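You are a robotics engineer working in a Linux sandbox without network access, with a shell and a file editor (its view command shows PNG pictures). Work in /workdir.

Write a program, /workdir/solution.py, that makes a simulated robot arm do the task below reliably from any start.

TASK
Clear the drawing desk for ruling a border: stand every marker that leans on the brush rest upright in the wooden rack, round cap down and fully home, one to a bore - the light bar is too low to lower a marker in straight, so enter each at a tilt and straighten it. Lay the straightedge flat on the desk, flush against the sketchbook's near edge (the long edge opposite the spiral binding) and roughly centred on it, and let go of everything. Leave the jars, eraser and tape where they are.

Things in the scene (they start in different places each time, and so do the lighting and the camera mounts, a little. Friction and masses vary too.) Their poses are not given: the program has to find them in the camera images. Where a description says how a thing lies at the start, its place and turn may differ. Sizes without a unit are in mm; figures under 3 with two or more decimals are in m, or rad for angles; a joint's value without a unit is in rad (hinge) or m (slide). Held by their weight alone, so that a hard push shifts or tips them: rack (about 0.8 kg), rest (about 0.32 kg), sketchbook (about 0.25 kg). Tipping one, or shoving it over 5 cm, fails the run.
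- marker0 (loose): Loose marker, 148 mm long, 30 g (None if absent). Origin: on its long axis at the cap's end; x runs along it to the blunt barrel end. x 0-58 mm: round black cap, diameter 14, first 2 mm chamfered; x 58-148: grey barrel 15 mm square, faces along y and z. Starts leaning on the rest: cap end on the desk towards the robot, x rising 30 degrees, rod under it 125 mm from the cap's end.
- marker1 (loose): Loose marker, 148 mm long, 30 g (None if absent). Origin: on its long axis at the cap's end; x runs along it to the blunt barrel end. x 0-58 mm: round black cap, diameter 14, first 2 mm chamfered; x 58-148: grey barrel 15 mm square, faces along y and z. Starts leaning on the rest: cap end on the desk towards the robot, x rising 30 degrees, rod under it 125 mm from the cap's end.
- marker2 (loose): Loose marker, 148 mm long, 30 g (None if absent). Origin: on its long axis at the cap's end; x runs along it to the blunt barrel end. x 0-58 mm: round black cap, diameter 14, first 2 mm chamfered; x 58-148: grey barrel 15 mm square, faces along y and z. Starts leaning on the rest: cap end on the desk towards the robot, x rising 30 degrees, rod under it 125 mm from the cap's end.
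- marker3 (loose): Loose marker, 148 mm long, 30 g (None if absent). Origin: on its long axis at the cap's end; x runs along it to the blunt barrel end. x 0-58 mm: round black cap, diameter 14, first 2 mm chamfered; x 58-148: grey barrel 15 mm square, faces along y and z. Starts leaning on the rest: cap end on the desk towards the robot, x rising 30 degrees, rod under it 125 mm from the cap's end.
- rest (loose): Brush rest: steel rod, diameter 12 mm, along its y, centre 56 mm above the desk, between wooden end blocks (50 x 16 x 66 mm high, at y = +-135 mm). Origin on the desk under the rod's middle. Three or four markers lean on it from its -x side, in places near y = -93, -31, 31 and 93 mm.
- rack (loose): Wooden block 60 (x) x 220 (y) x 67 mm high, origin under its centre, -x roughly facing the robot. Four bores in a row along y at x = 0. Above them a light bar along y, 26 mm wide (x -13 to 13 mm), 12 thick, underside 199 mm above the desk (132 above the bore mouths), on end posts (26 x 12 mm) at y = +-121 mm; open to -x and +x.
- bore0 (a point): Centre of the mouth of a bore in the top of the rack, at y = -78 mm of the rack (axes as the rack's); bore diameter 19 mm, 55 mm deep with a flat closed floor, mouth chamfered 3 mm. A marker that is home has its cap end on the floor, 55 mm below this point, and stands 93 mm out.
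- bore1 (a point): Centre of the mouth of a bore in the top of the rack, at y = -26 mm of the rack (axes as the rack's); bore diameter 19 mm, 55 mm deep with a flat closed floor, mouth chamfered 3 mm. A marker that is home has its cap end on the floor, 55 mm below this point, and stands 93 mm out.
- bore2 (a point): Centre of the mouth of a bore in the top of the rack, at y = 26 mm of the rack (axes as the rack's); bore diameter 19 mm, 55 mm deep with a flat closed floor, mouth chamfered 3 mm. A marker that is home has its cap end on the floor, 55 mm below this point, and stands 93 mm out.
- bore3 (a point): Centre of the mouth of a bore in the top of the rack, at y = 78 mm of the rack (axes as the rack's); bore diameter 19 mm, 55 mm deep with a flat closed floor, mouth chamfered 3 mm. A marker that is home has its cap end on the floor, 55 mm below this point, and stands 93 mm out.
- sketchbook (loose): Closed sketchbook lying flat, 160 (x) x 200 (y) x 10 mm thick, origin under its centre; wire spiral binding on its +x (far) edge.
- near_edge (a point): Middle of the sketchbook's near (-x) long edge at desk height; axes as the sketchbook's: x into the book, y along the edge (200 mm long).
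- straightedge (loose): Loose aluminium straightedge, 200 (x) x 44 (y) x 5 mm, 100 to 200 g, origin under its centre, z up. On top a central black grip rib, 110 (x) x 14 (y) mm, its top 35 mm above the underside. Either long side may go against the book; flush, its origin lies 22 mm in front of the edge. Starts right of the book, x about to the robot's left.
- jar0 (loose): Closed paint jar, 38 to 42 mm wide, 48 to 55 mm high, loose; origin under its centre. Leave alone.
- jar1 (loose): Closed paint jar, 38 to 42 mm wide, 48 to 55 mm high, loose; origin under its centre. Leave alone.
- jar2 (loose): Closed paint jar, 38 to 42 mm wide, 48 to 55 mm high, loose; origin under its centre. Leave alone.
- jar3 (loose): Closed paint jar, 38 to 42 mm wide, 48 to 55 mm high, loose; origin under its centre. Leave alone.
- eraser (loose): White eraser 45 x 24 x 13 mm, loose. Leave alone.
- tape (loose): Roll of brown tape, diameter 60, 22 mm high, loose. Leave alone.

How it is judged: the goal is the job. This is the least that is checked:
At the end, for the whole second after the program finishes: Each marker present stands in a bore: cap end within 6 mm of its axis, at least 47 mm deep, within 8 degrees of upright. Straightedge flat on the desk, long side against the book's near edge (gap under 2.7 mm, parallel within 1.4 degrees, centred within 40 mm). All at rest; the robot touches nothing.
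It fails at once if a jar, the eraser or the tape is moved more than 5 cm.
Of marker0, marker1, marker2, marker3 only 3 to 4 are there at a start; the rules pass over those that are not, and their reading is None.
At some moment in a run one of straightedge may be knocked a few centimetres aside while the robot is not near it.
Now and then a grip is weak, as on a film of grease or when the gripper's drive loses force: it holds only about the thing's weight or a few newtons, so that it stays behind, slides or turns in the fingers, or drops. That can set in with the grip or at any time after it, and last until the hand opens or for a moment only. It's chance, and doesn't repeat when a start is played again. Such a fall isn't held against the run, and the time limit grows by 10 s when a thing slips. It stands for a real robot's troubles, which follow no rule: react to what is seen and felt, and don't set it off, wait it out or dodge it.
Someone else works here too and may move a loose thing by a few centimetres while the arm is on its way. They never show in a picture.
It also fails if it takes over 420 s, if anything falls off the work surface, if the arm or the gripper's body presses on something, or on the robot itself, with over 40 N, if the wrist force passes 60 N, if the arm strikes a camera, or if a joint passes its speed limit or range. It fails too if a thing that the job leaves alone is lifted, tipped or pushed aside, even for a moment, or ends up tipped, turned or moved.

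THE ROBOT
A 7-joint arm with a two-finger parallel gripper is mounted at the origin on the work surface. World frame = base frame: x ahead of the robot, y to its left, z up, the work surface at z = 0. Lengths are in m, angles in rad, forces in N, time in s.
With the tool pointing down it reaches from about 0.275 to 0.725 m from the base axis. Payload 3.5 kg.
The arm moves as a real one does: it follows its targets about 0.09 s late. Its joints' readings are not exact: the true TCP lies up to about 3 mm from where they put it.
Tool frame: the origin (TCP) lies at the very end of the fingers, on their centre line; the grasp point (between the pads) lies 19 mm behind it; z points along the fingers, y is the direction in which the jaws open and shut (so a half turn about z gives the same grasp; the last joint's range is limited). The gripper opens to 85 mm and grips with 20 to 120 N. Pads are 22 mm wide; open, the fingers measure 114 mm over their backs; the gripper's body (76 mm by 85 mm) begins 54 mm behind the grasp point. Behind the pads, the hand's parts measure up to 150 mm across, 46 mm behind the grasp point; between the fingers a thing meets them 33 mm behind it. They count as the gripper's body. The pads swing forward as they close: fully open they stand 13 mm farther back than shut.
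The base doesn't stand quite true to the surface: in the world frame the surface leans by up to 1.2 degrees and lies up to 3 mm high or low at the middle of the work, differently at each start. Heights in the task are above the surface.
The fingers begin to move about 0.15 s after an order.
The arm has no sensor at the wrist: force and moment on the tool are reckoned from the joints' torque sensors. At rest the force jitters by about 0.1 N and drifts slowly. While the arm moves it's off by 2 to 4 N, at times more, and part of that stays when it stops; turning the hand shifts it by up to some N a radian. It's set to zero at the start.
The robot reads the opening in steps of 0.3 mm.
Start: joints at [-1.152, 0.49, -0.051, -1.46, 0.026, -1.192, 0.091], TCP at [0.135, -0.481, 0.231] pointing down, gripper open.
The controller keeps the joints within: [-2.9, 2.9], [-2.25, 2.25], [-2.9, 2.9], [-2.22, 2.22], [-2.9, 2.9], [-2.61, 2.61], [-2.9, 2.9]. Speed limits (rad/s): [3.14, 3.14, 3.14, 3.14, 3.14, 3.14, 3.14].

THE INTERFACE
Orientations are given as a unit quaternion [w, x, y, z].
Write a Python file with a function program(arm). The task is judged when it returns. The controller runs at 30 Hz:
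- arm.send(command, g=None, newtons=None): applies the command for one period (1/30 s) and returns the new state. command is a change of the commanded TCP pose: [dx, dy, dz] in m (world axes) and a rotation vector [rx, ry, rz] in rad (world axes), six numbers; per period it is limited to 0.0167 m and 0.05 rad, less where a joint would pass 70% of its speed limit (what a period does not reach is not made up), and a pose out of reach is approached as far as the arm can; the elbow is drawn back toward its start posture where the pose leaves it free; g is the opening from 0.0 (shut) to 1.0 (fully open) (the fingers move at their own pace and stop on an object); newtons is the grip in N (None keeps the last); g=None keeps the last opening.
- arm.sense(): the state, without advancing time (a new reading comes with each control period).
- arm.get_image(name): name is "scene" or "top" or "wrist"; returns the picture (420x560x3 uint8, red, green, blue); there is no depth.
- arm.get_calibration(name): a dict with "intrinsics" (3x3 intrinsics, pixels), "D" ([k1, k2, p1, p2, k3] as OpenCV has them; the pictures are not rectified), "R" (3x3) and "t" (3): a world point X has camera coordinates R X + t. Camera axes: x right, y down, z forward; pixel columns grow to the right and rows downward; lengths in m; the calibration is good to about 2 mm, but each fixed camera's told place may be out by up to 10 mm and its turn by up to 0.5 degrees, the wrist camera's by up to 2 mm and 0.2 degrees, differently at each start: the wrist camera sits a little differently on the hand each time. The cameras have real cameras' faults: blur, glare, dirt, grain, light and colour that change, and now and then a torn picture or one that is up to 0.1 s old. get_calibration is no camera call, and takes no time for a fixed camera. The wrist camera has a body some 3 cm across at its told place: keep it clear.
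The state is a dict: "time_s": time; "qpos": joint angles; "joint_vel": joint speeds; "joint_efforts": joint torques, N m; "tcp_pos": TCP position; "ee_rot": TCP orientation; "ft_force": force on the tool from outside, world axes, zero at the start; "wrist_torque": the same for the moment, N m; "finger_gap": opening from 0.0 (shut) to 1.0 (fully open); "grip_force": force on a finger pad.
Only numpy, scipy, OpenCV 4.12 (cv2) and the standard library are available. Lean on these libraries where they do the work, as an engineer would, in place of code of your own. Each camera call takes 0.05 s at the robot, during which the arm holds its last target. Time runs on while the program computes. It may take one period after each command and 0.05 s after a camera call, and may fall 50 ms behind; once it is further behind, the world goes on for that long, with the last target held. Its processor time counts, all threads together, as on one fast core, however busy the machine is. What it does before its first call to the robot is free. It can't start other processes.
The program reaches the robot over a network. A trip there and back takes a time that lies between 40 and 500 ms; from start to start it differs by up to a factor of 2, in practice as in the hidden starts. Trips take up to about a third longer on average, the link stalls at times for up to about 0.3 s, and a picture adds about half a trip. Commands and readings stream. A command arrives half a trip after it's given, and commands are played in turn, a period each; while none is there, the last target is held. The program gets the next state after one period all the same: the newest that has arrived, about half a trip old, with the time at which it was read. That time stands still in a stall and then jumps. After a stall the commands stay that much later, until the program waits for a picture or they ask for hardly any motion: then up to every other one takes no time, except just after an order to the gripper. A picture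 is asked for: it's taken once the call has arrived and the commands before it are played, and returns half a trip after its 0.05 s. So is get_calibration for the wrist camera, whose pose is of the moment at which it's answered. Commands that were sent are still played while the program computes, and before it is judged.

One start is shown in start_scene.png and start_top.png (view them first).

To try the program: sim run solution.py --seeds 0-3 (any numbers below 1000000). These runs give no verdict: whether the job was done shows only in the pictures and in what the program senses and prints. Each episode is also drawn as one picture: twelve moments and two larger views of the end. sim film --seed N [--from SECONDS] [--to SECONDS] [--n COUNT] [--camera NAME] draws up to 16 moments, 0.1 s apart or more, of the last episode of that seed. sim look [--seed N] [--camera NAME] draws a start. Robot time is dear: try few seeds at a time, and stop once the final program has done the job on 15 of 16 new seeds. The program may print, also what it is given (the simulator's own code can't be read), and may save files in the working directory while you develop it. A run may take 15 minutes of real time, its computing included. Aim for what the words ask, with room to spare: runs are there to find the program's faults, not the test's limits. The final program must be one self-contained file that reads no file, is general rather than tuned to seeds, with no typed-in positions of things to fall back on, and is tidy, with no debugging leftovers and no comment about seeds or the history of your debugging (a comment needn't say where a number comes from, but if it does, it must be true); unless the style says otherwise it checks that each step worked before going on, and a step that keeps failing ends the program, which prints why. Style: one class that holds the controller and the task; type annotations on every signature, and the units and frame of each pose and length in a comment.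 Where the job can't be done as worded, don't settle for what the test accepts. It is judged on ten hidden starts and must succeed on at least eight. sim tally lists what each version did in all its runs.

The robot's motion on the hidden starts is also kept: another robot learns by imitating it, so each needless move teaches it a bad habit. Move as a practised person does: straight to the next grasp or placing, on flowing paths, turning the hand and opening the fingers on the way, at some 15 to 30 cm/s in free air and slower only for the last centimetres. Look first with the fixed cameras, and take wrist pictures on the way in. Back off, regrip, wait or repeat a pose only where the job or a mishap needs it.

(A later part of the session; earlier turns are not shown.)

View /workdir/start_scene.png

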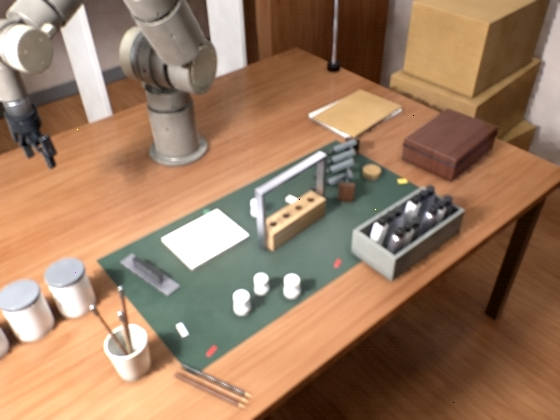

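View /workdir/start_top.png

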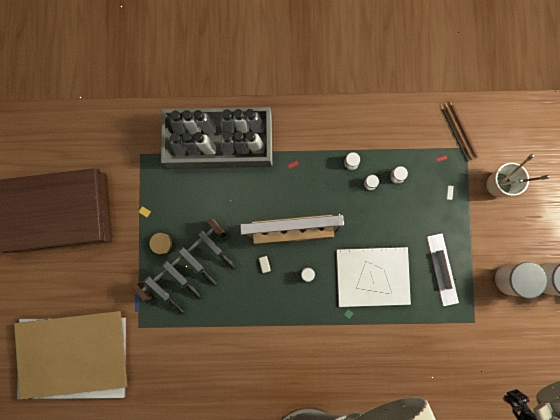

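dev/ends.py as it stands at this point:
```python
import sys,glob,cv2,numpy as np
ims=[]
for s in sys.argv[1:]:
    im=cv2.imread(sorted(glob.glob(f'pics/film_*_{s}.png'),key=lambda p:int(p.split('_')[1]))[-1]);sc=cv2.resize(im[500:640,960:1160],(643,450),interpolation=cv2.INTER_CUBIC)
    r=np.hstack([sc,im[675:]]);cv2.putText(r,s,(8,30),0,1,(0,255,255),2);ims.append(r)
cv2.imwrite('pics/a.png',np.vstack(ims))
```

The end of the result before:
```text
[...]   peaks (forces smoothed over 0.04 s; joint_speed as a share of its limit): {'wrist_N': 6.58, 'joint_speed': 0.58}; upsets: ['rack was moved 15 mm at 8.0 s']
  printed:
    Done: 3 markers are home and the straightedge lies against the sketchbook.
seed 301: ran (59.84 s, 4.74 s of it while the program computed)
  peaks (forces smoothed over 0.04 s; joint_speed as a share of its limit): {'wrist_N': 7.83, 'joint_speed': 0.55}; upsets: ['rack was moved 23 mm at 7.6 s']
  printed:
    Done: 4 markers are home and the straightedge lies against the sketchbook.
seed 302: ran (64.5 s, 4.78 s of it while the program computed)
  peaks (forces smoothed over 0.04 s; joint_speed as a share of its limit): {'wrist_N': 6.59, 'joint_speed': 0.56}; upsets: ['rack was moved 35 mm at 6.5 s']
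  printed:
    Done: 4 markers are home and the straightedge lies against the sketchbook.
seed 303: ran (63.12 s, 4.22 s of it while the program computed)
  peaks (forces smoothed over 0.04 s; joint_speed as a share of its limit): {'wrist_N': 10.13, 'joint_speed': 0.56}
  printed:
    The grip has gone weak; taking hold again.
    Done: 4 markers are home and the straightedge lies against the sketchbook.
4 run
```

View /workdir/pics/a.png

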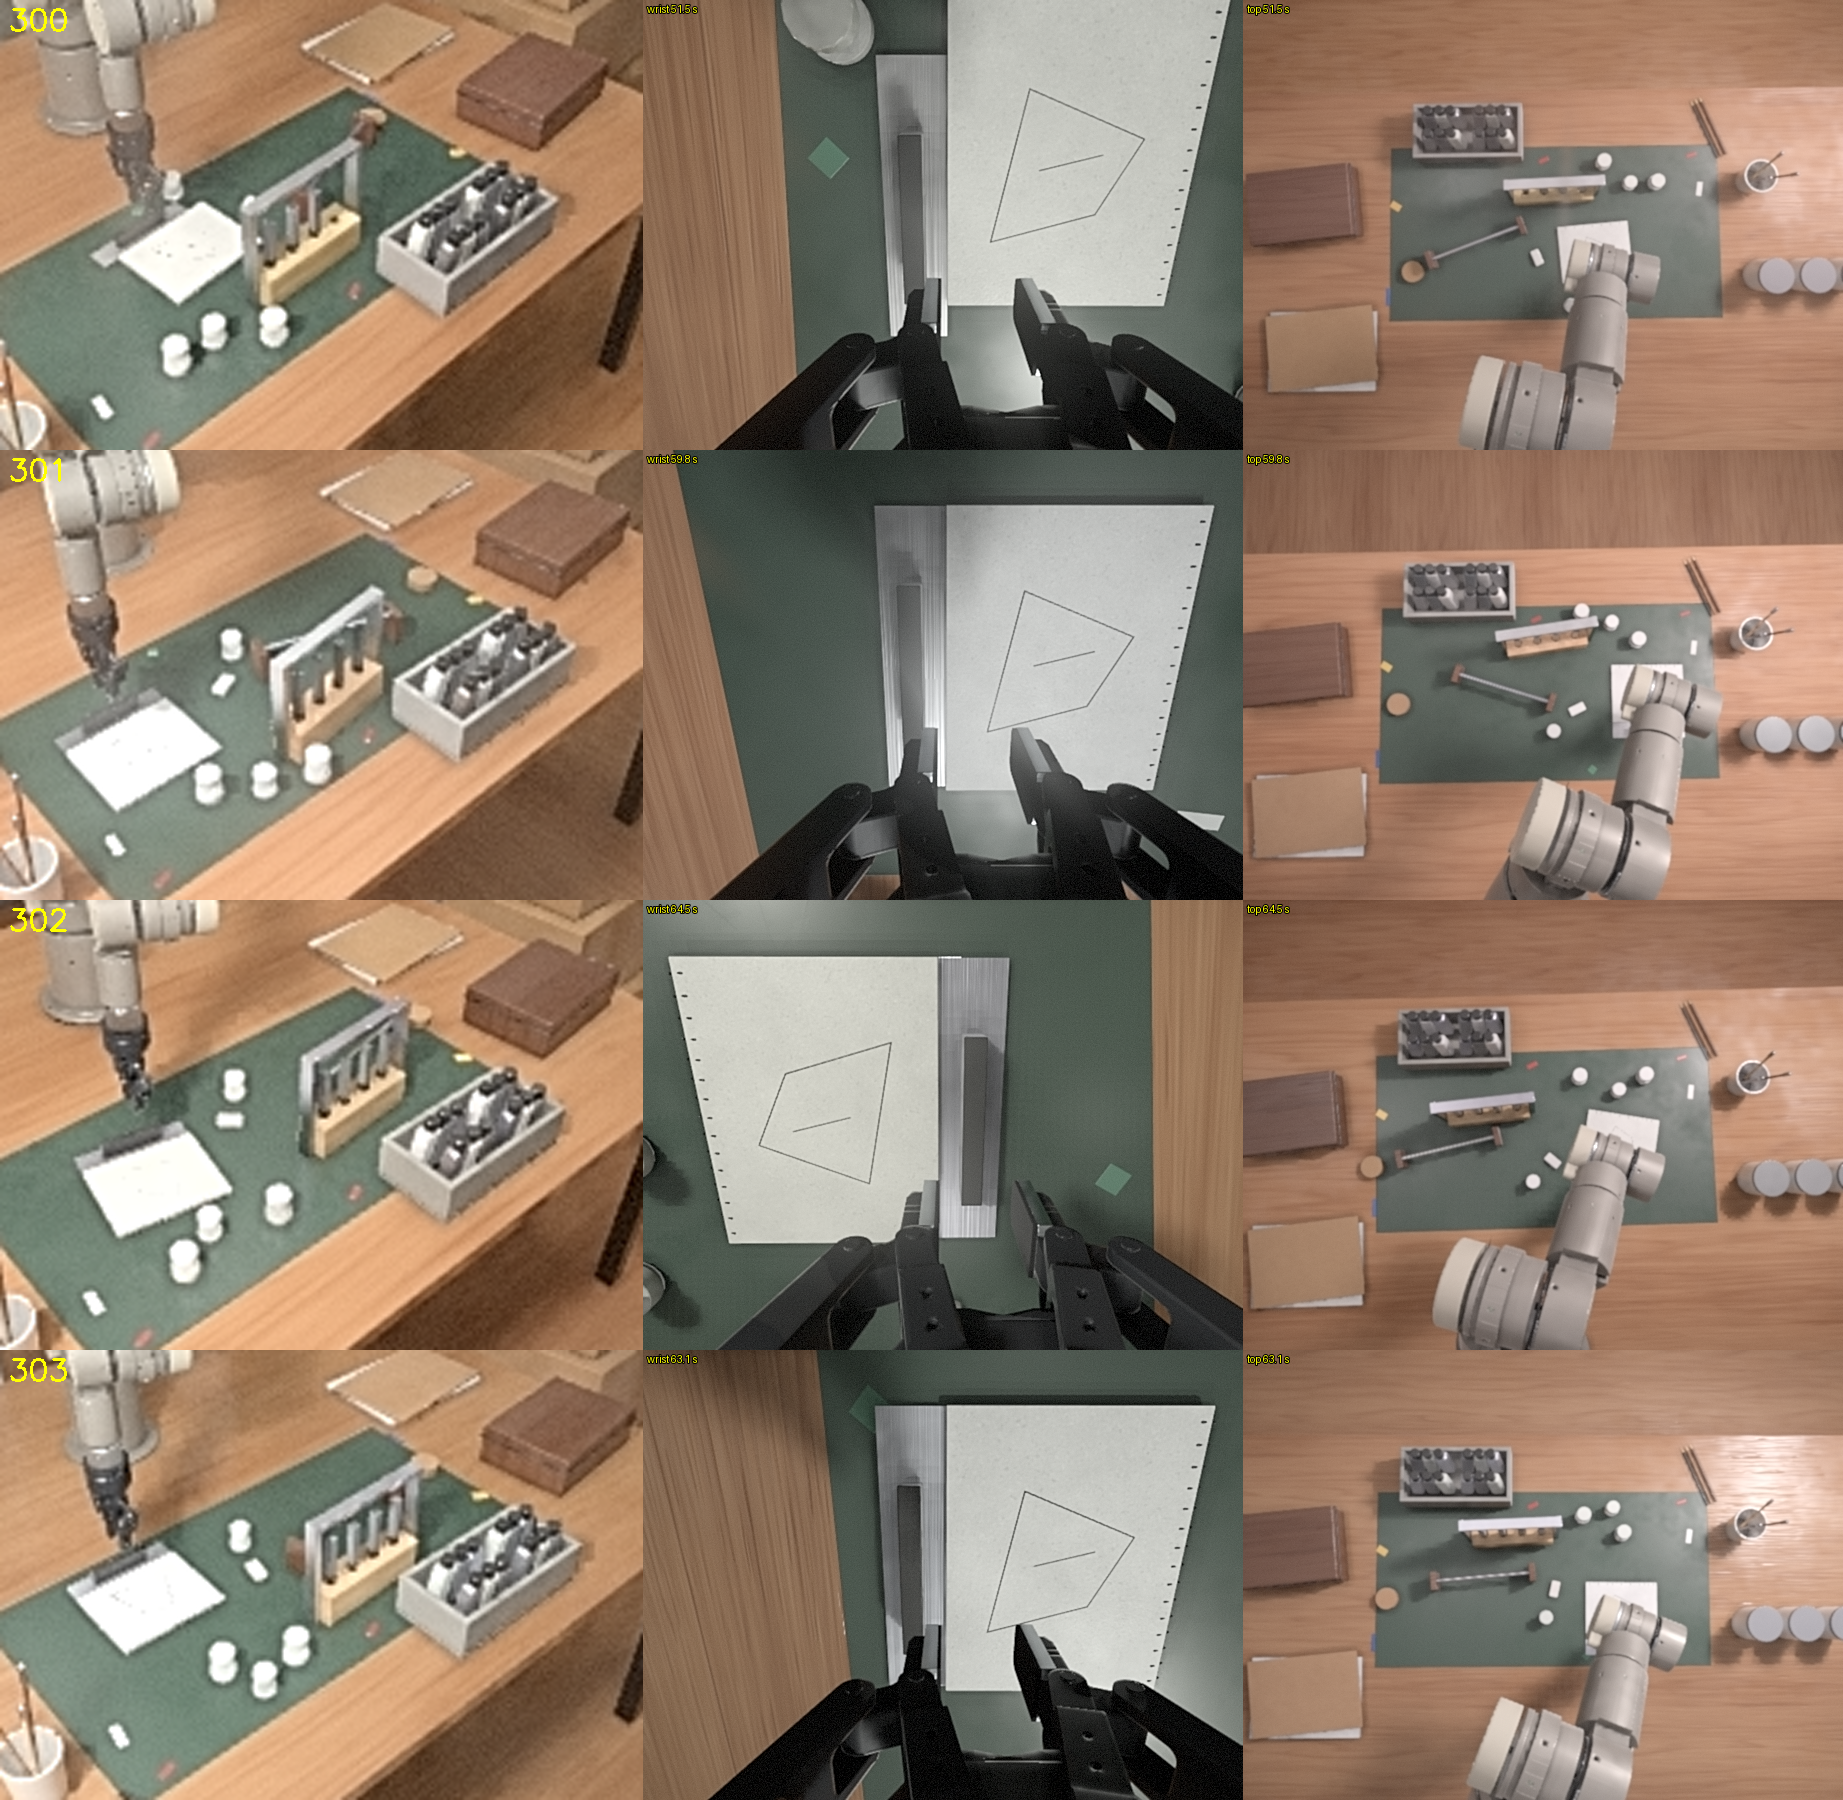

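```bash
cd /workdir && sim run solution.py --seeds 304-307 | tee -a dev/final.log | grep -v drawn; python3 dev/ends.py 304 305 306 307; sim tally | tail -1
```

View /workdir/pics/a.png

```text
seed 304: ran (58.03 s, 4.47 s of it while the program computed)
  peaks (forces smoothed over 0.04 s; joint_speed as a share of its limit): {'wrist_N': 6.23, 'joint_speed': 0.57}
  printed:
    The grip has gone weak; taking hold again.
    Done: 3 markers are home and the straightedge lies against the sketchbook.
seed 305: ran (73.38 s, 5.87 s of it while the program computed)
  peaks (forces smoothed over 0.04 s; joint_speed as a share of its limit): {'wrist_N': 34.17, 'joint_speed': 0.55}; upsets: ['rack was moved 32 mm at 8.1 s', 'straightedge knocked at 15.7 s']
  printed:
    The grip has gone weak; taking hold again.
    A marker has slipped out of the fingers.
    Done: 4 markers are home and the straightedge lies against the sketchbook.
seed 306: ran (56.23 s, 5.01 s of it while the program computed)
  peaks (forces smoothed over 0.04 s; joint_speed as a share of its limit): {'wrist_N': 8.73, 'joint_speed': 0.58}; upsets: ['rack was moved 31 mm at 5.8 s']
  printed:
    The grip has gone weak; taking hold again.
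    Done: 3 markers are home and the straightedge lies against the sketchbook.
seed 307: ran (52.01 s, 4.01 s of it while the program computed)
  peaks (forces smoothed over 0.04 s; joint_speed as a share of its limit): {'wrist_N': 24.39, 'joint_speed': 0.56}
  printed:
    The grip has gone weak; taking hold again.
    Done: 3 markers are home and the straightedge lies against the sketchbook.
4 run
version 22, solution.py as it stands: 8 runs, on seeds 300-307; peak wrist force 34 N, highest fall 2 mm, largest shift of a thing to be left alone 0 mm
```

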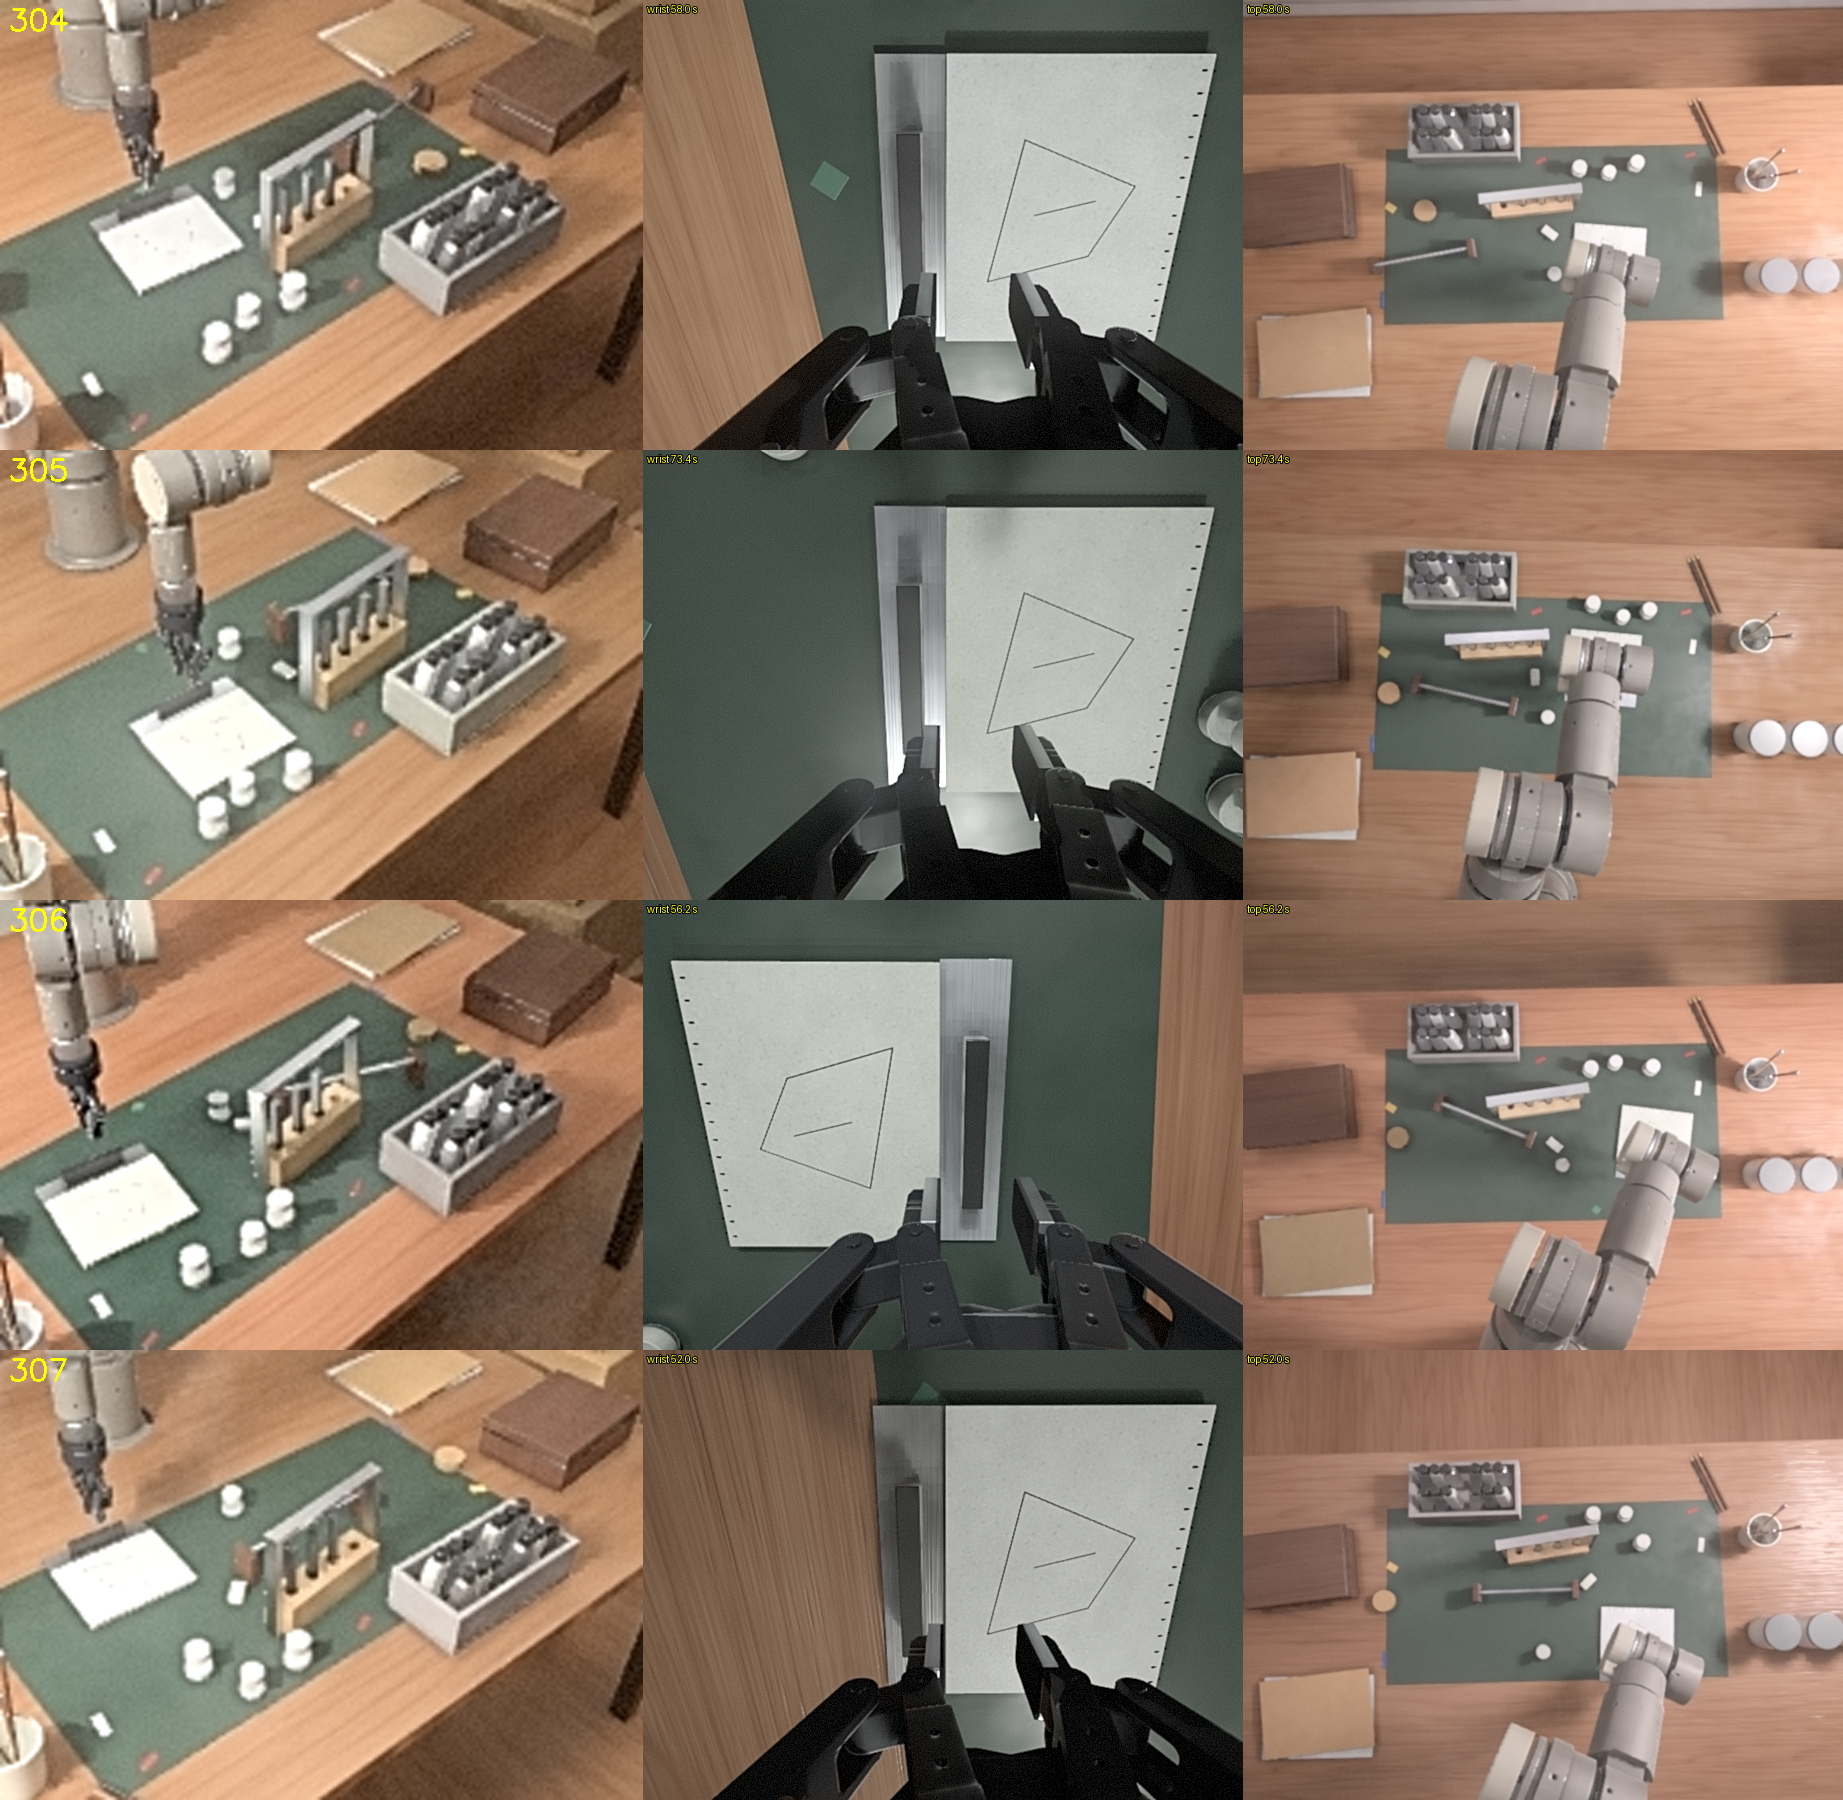

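```bash
cd /workdir && md5sum solution.py; sim run solution.py --seeds 308-311 | tee -a dev/final.log | grep -v drawn; python3 dev/ends.py 308 309 310 311; sim tally | tail -1
```

View /workdir/pics/a.png

```text
73e2d31deccb07e23fbe62daae2f6007  solution.py
seed 308: ran (63.38 s, 4.69 s of it while the program computed)
  peaks (forces smoothed over 0.04 s; joint_speed as a share of its limit): {'wrist_N': 5.55, 'joint_speed': 0.56}; upsets: ['rack was moved 21 mm at 9.1 s', 'straightedge knocked at 14.3 s']
  printed:
    Done: 4 markers are home and the straightedge lies against the sketchbook.
seed 309: ran (68.11 s, 4.89 s of it while the program computed)
  peaks (forces smoothed over 0.04 s; joint_speed as a share of its limit): {'wrist_N': 8.71, 'joint_speed': 0.56}; upsets: ['straightedge knocked at 17.7 s']
  printed:
    The grip has gone weak; taking hold again.
    Done: 4 markers are home and the straightedge lies against the sketchbook.
seed 310: ran (65.68 s, 5.17 s of it while the program computed)
  peaks (forces smoothed over 0.04 s; joint_speed as a share of its limit): {'wrist_N': 12.43, 'joint_speed': 0.54}
  printed:
    The grip has gone weak; taking hold again.
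    Done: 4 markers are home and the straightedge lies against the sketchbook.
seed 311: ran (61.39 s, 5.26 s of it while the program computed)
  peaks (forces smoothed over 0.04 s; joint_speed as a share of its limit): {'wrist_N': 10.96, 'joint_speed': 0.56}; upsets: ['straightedge knocked at 47.4 s']
  printed:
    Done: 4 markers are home and the straightedge lies against the sketchbook.
4 run
version 22, solution.py as it stands: 12 runs, on seeds 300-311; peak wrist force 34 N, highest fall 2 mm, largest shift of a thing to be left alone 0 mm
```

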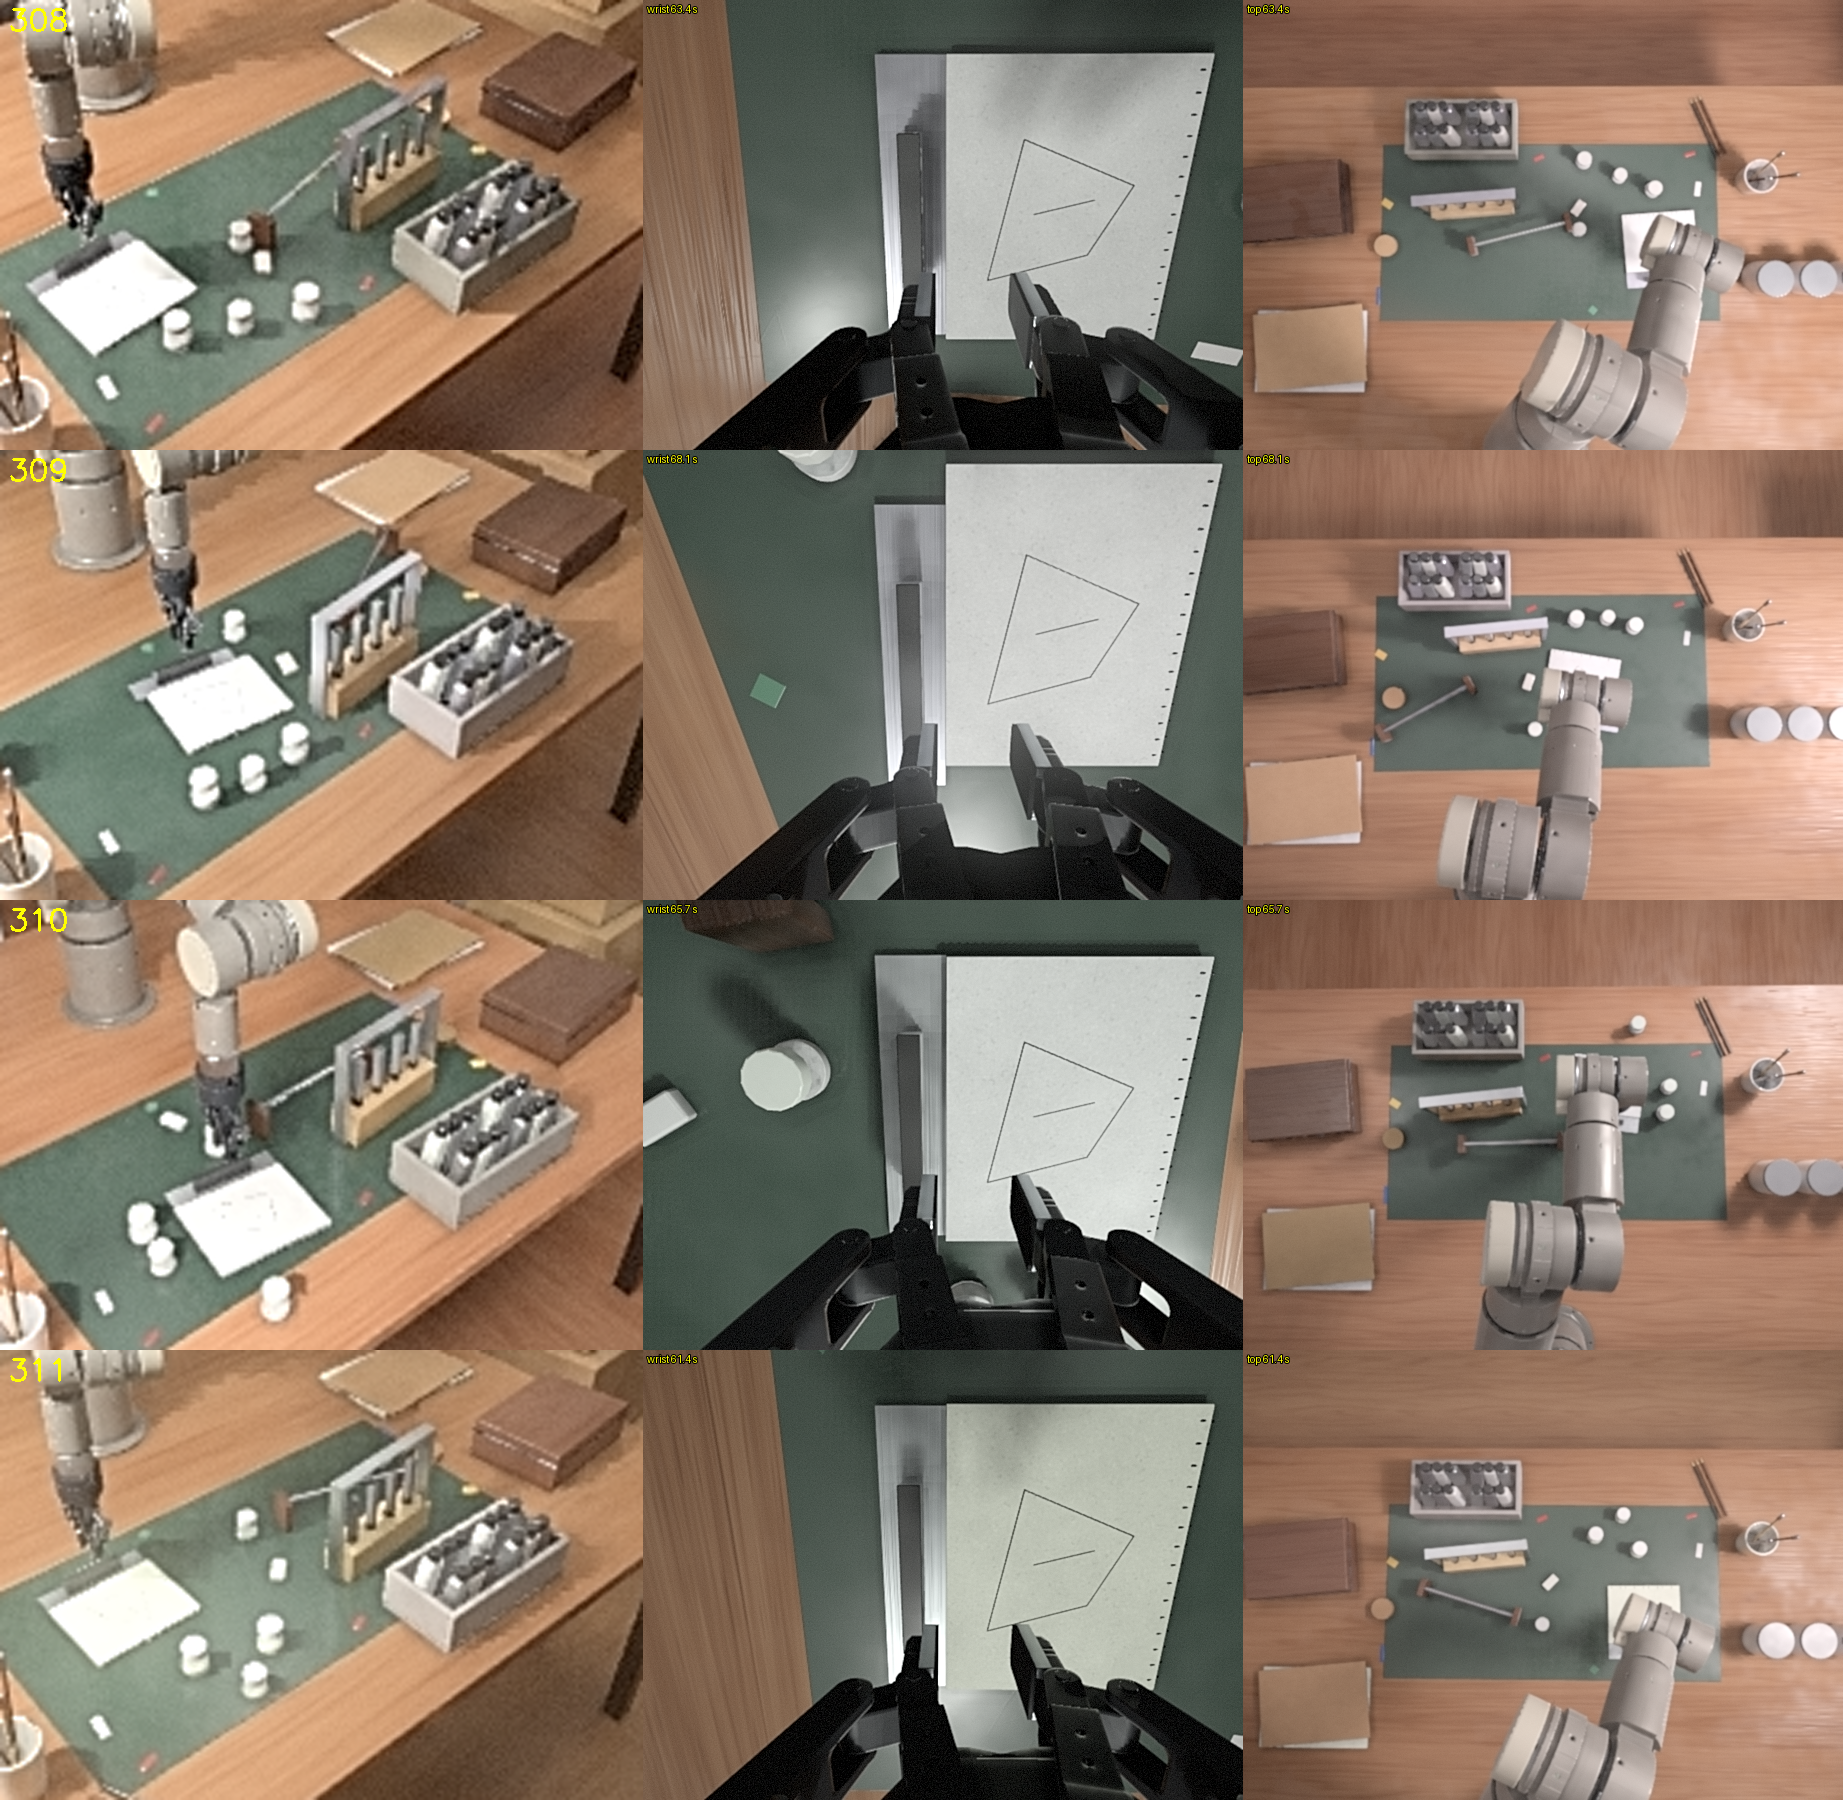

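```bash
cd /workdir && sim run solution.py --seeds 312-315 | tee -a dev/final.log | grep -v drawn; python3 dev/ends.py 312 313 314 315; sim tally | tail -7; md5sum solution.py; for k in "gone weak" "slipped out" "rack was moved" "knocked" "^    Done" "backing out" "not flush" "Laying"; do echo "$k: $(grep -c "$k" dev/final.log)"; done; grep -n -i -E "seed|debug|open\(|pickle|TODO" solution.py
```

View /workdir/pics/a.png

```text
seed 312: ran (60.13 s, 4.51 s of it while the program computed)
  peaks (forces smoothed over 0.04 s; joint_speed as a share of its limit): {'wrist_N': 6.24, 'joint_speed': 0.59}; upsets: ['rack was moved 31 mm at 7.2 s', 'straightedge knocked at 11.6 s']
  printed:
    Done: 4 markers are home and the straightedge lies against the sketchbook.
seed 313: ran (61.25 s, 4.31 s of it while the program computed)
  peaks (forces smoothed over 0.04 s; joint_speed as a share of its limit): {'wrist_N': 17.36, 'joint_speed': 0.58}; upsets: ['rack was moved 16 mm at 5.7 s', 'straightedge knocked at 28.8 s']
  printed:
    Done: 4 markers are home and the straightedge lies against the sketchbook.
seed 314: ran (63.08 s, 4.42 s of it while the program computed)
  peaks (forces smoothed over 0.04 s; joint_speed as a share of its limit): {'wrist_N': 8.69, 'joint_speed': 0.59}; upsets: ['rack was moved 18 mm at 7.4 s', 'straightedge knocked at 32.9 s']
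  printed:
    The grip has gone weak; taking hold again.
    Done: 4 markers are home and the straightedge lies against the sketchbook.
seed 315: ran (53.25 s, 3.71 s of it while the program computed)
  peaks (forces smoothed over 0.04 s; joint_speed as a share of its limit): {'wrist_N': 8.99, 'joint_speed': 0.55}; upsets: ['straightedge knocked at 10.1 s']
  printed:
    The grip has gone weak; taking hold again.
    Done: 3 markers are home and the straightedge lies against the sketchbook.
4 run
version 16, dev/run.py: 2 runs, on seeds 16-17; peak wrist force 35 N, highest fall 63 mm, largest shift of a thing to be left alone 0 mm
version 17, solution.py: 4 runs, on seeds 100-103; peak wrist force 12 N, highest fall 4 mm, largest shift of a thing to be left alone 0 mm
version 18, dev/run.py: 3 runs, on seeds 100-102; peak wrist force 10 N, highest fall 2 mm, largest shift of a thing to be left alone 0 mm
version 19, solution.py: 8 runs, on seeds 200-207; peak wrist force 61 N, highest fall 2 mm, largest shift of a thing to be left alone 0 mm
version 20, dev/run.py: 3 runs, on seeds 204,206-207; peak wrist force 37 N, highest fall 8 mm, largest shift of a thing to be left alone 0 mm
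version 21, dev/run.py: 2 runs, on seeds 204,206; peak wrist force 8 N, highest fall 2 mm, largest shift of a thing to be left alone 0 mm
version 22, solution.py as it stands: 16 runs, on seeds 300-315; peak wrist force 34 N, highest fall 2 mm, largest shift of a thing to be left alone 0 mm
73e2d31deccb07e23fbe62daae2f6007  solution.py
gone weak: 9
slipped out: 1
rack was moved: 9
knocked: 8
^    Done: 16
backing out: 0
not flush: 0
Laying: 0
```

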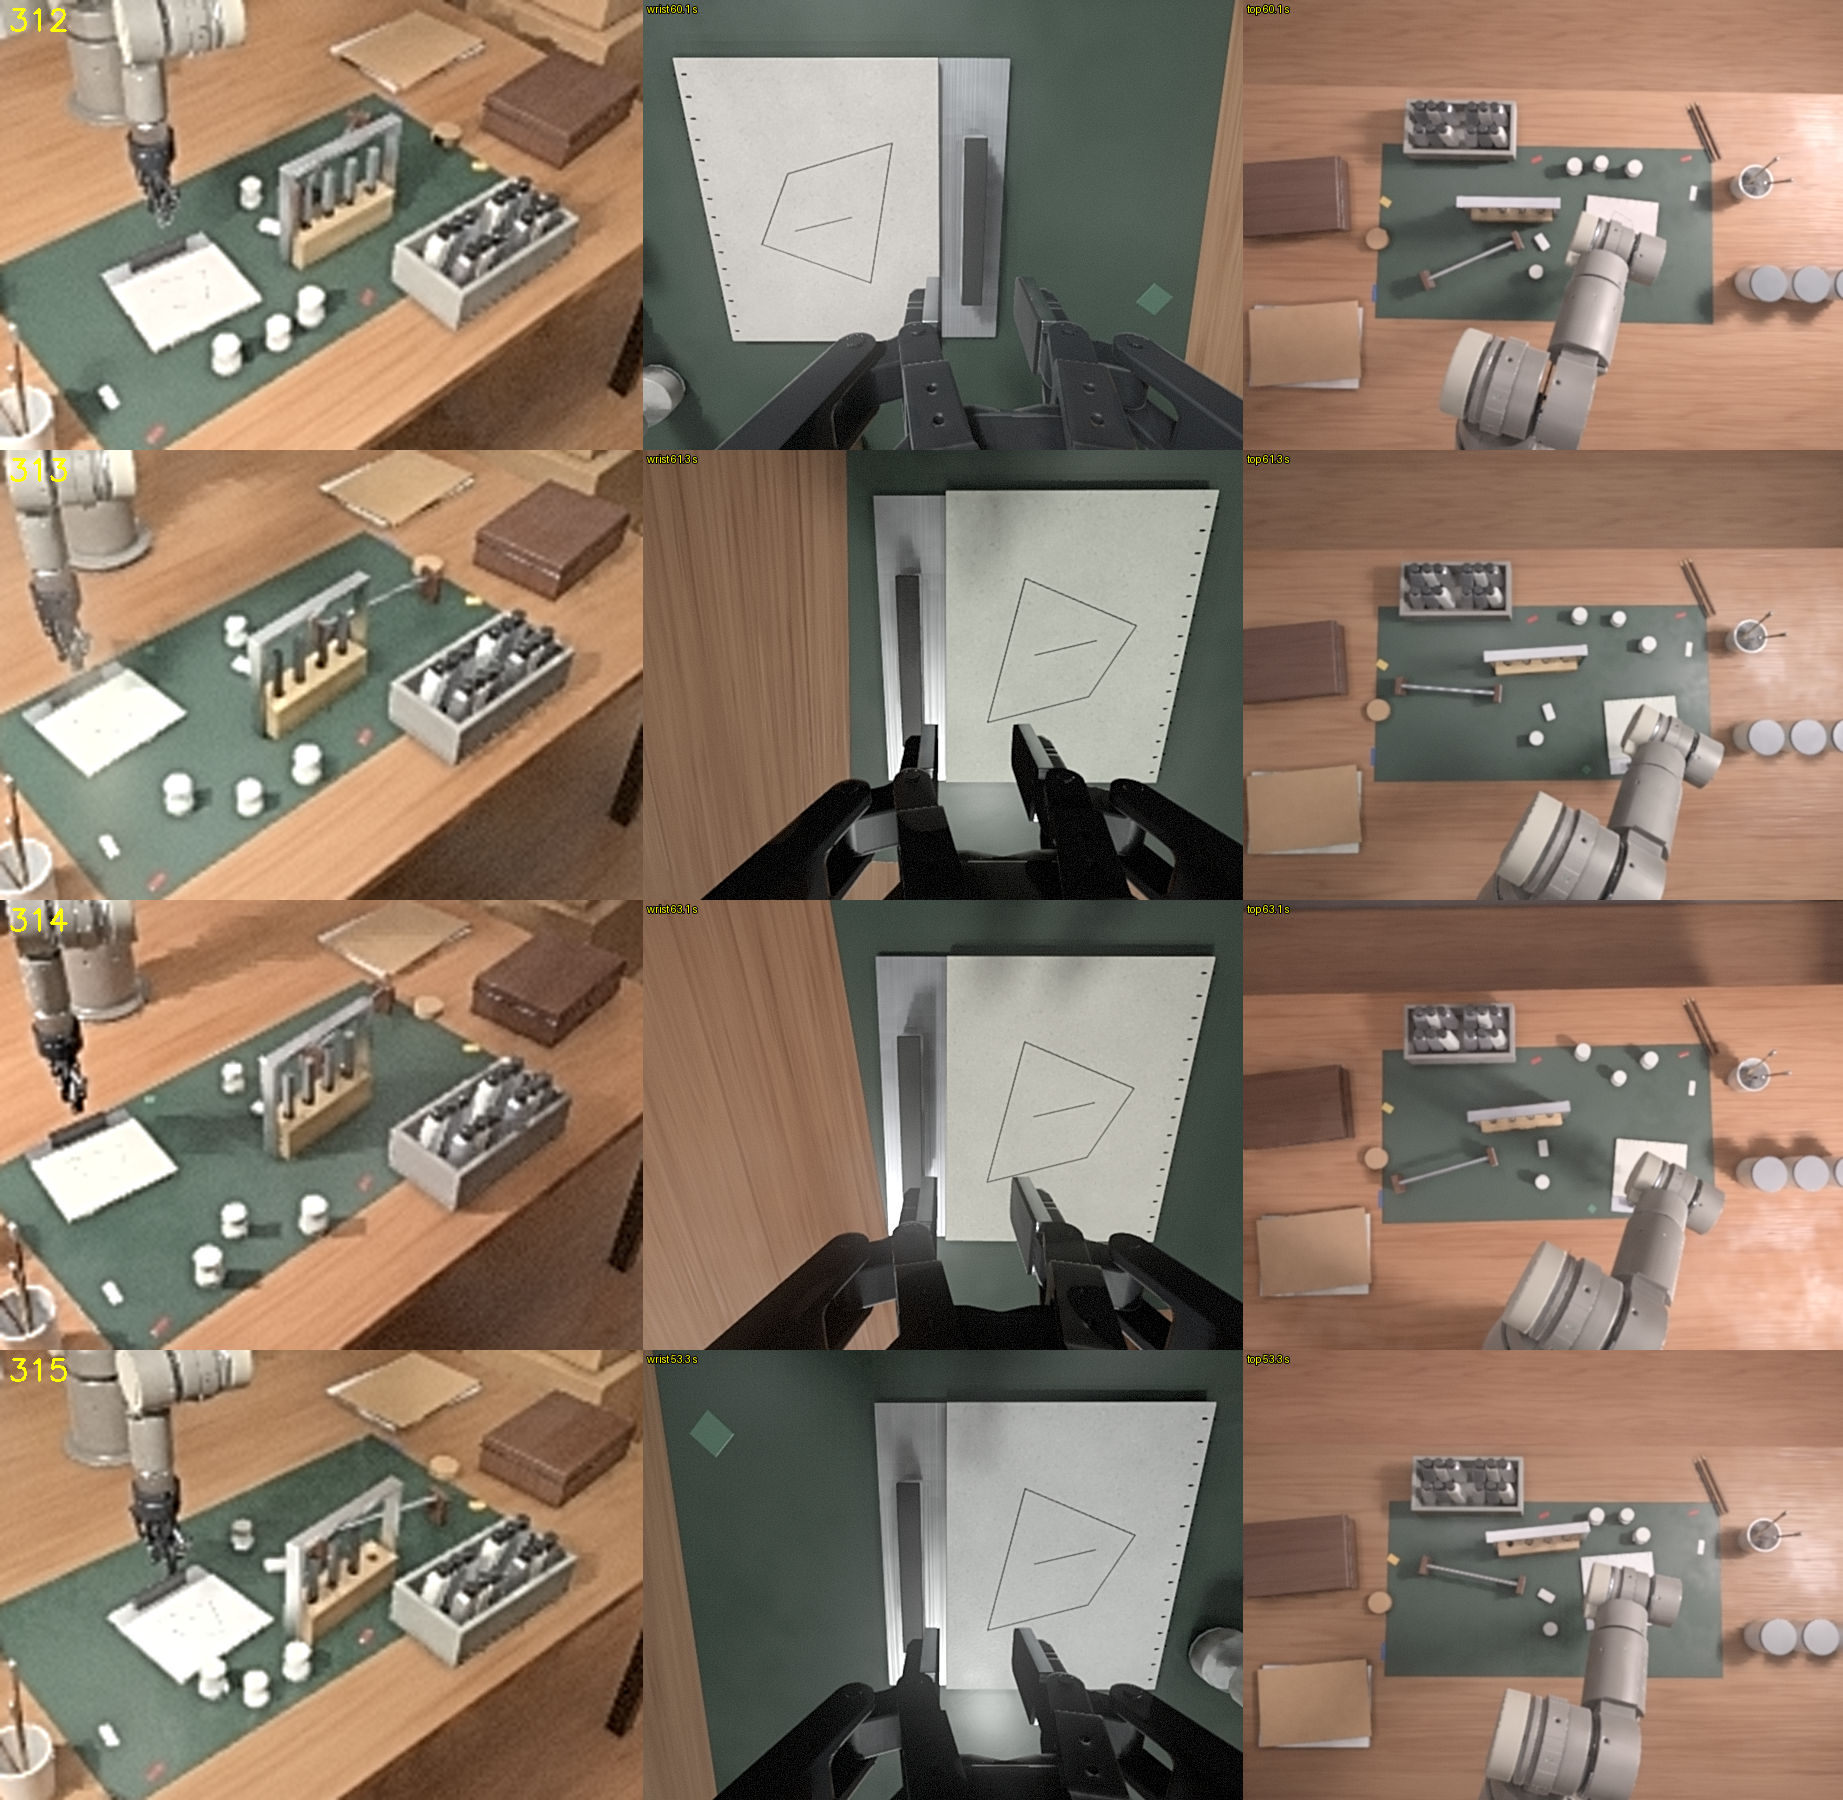

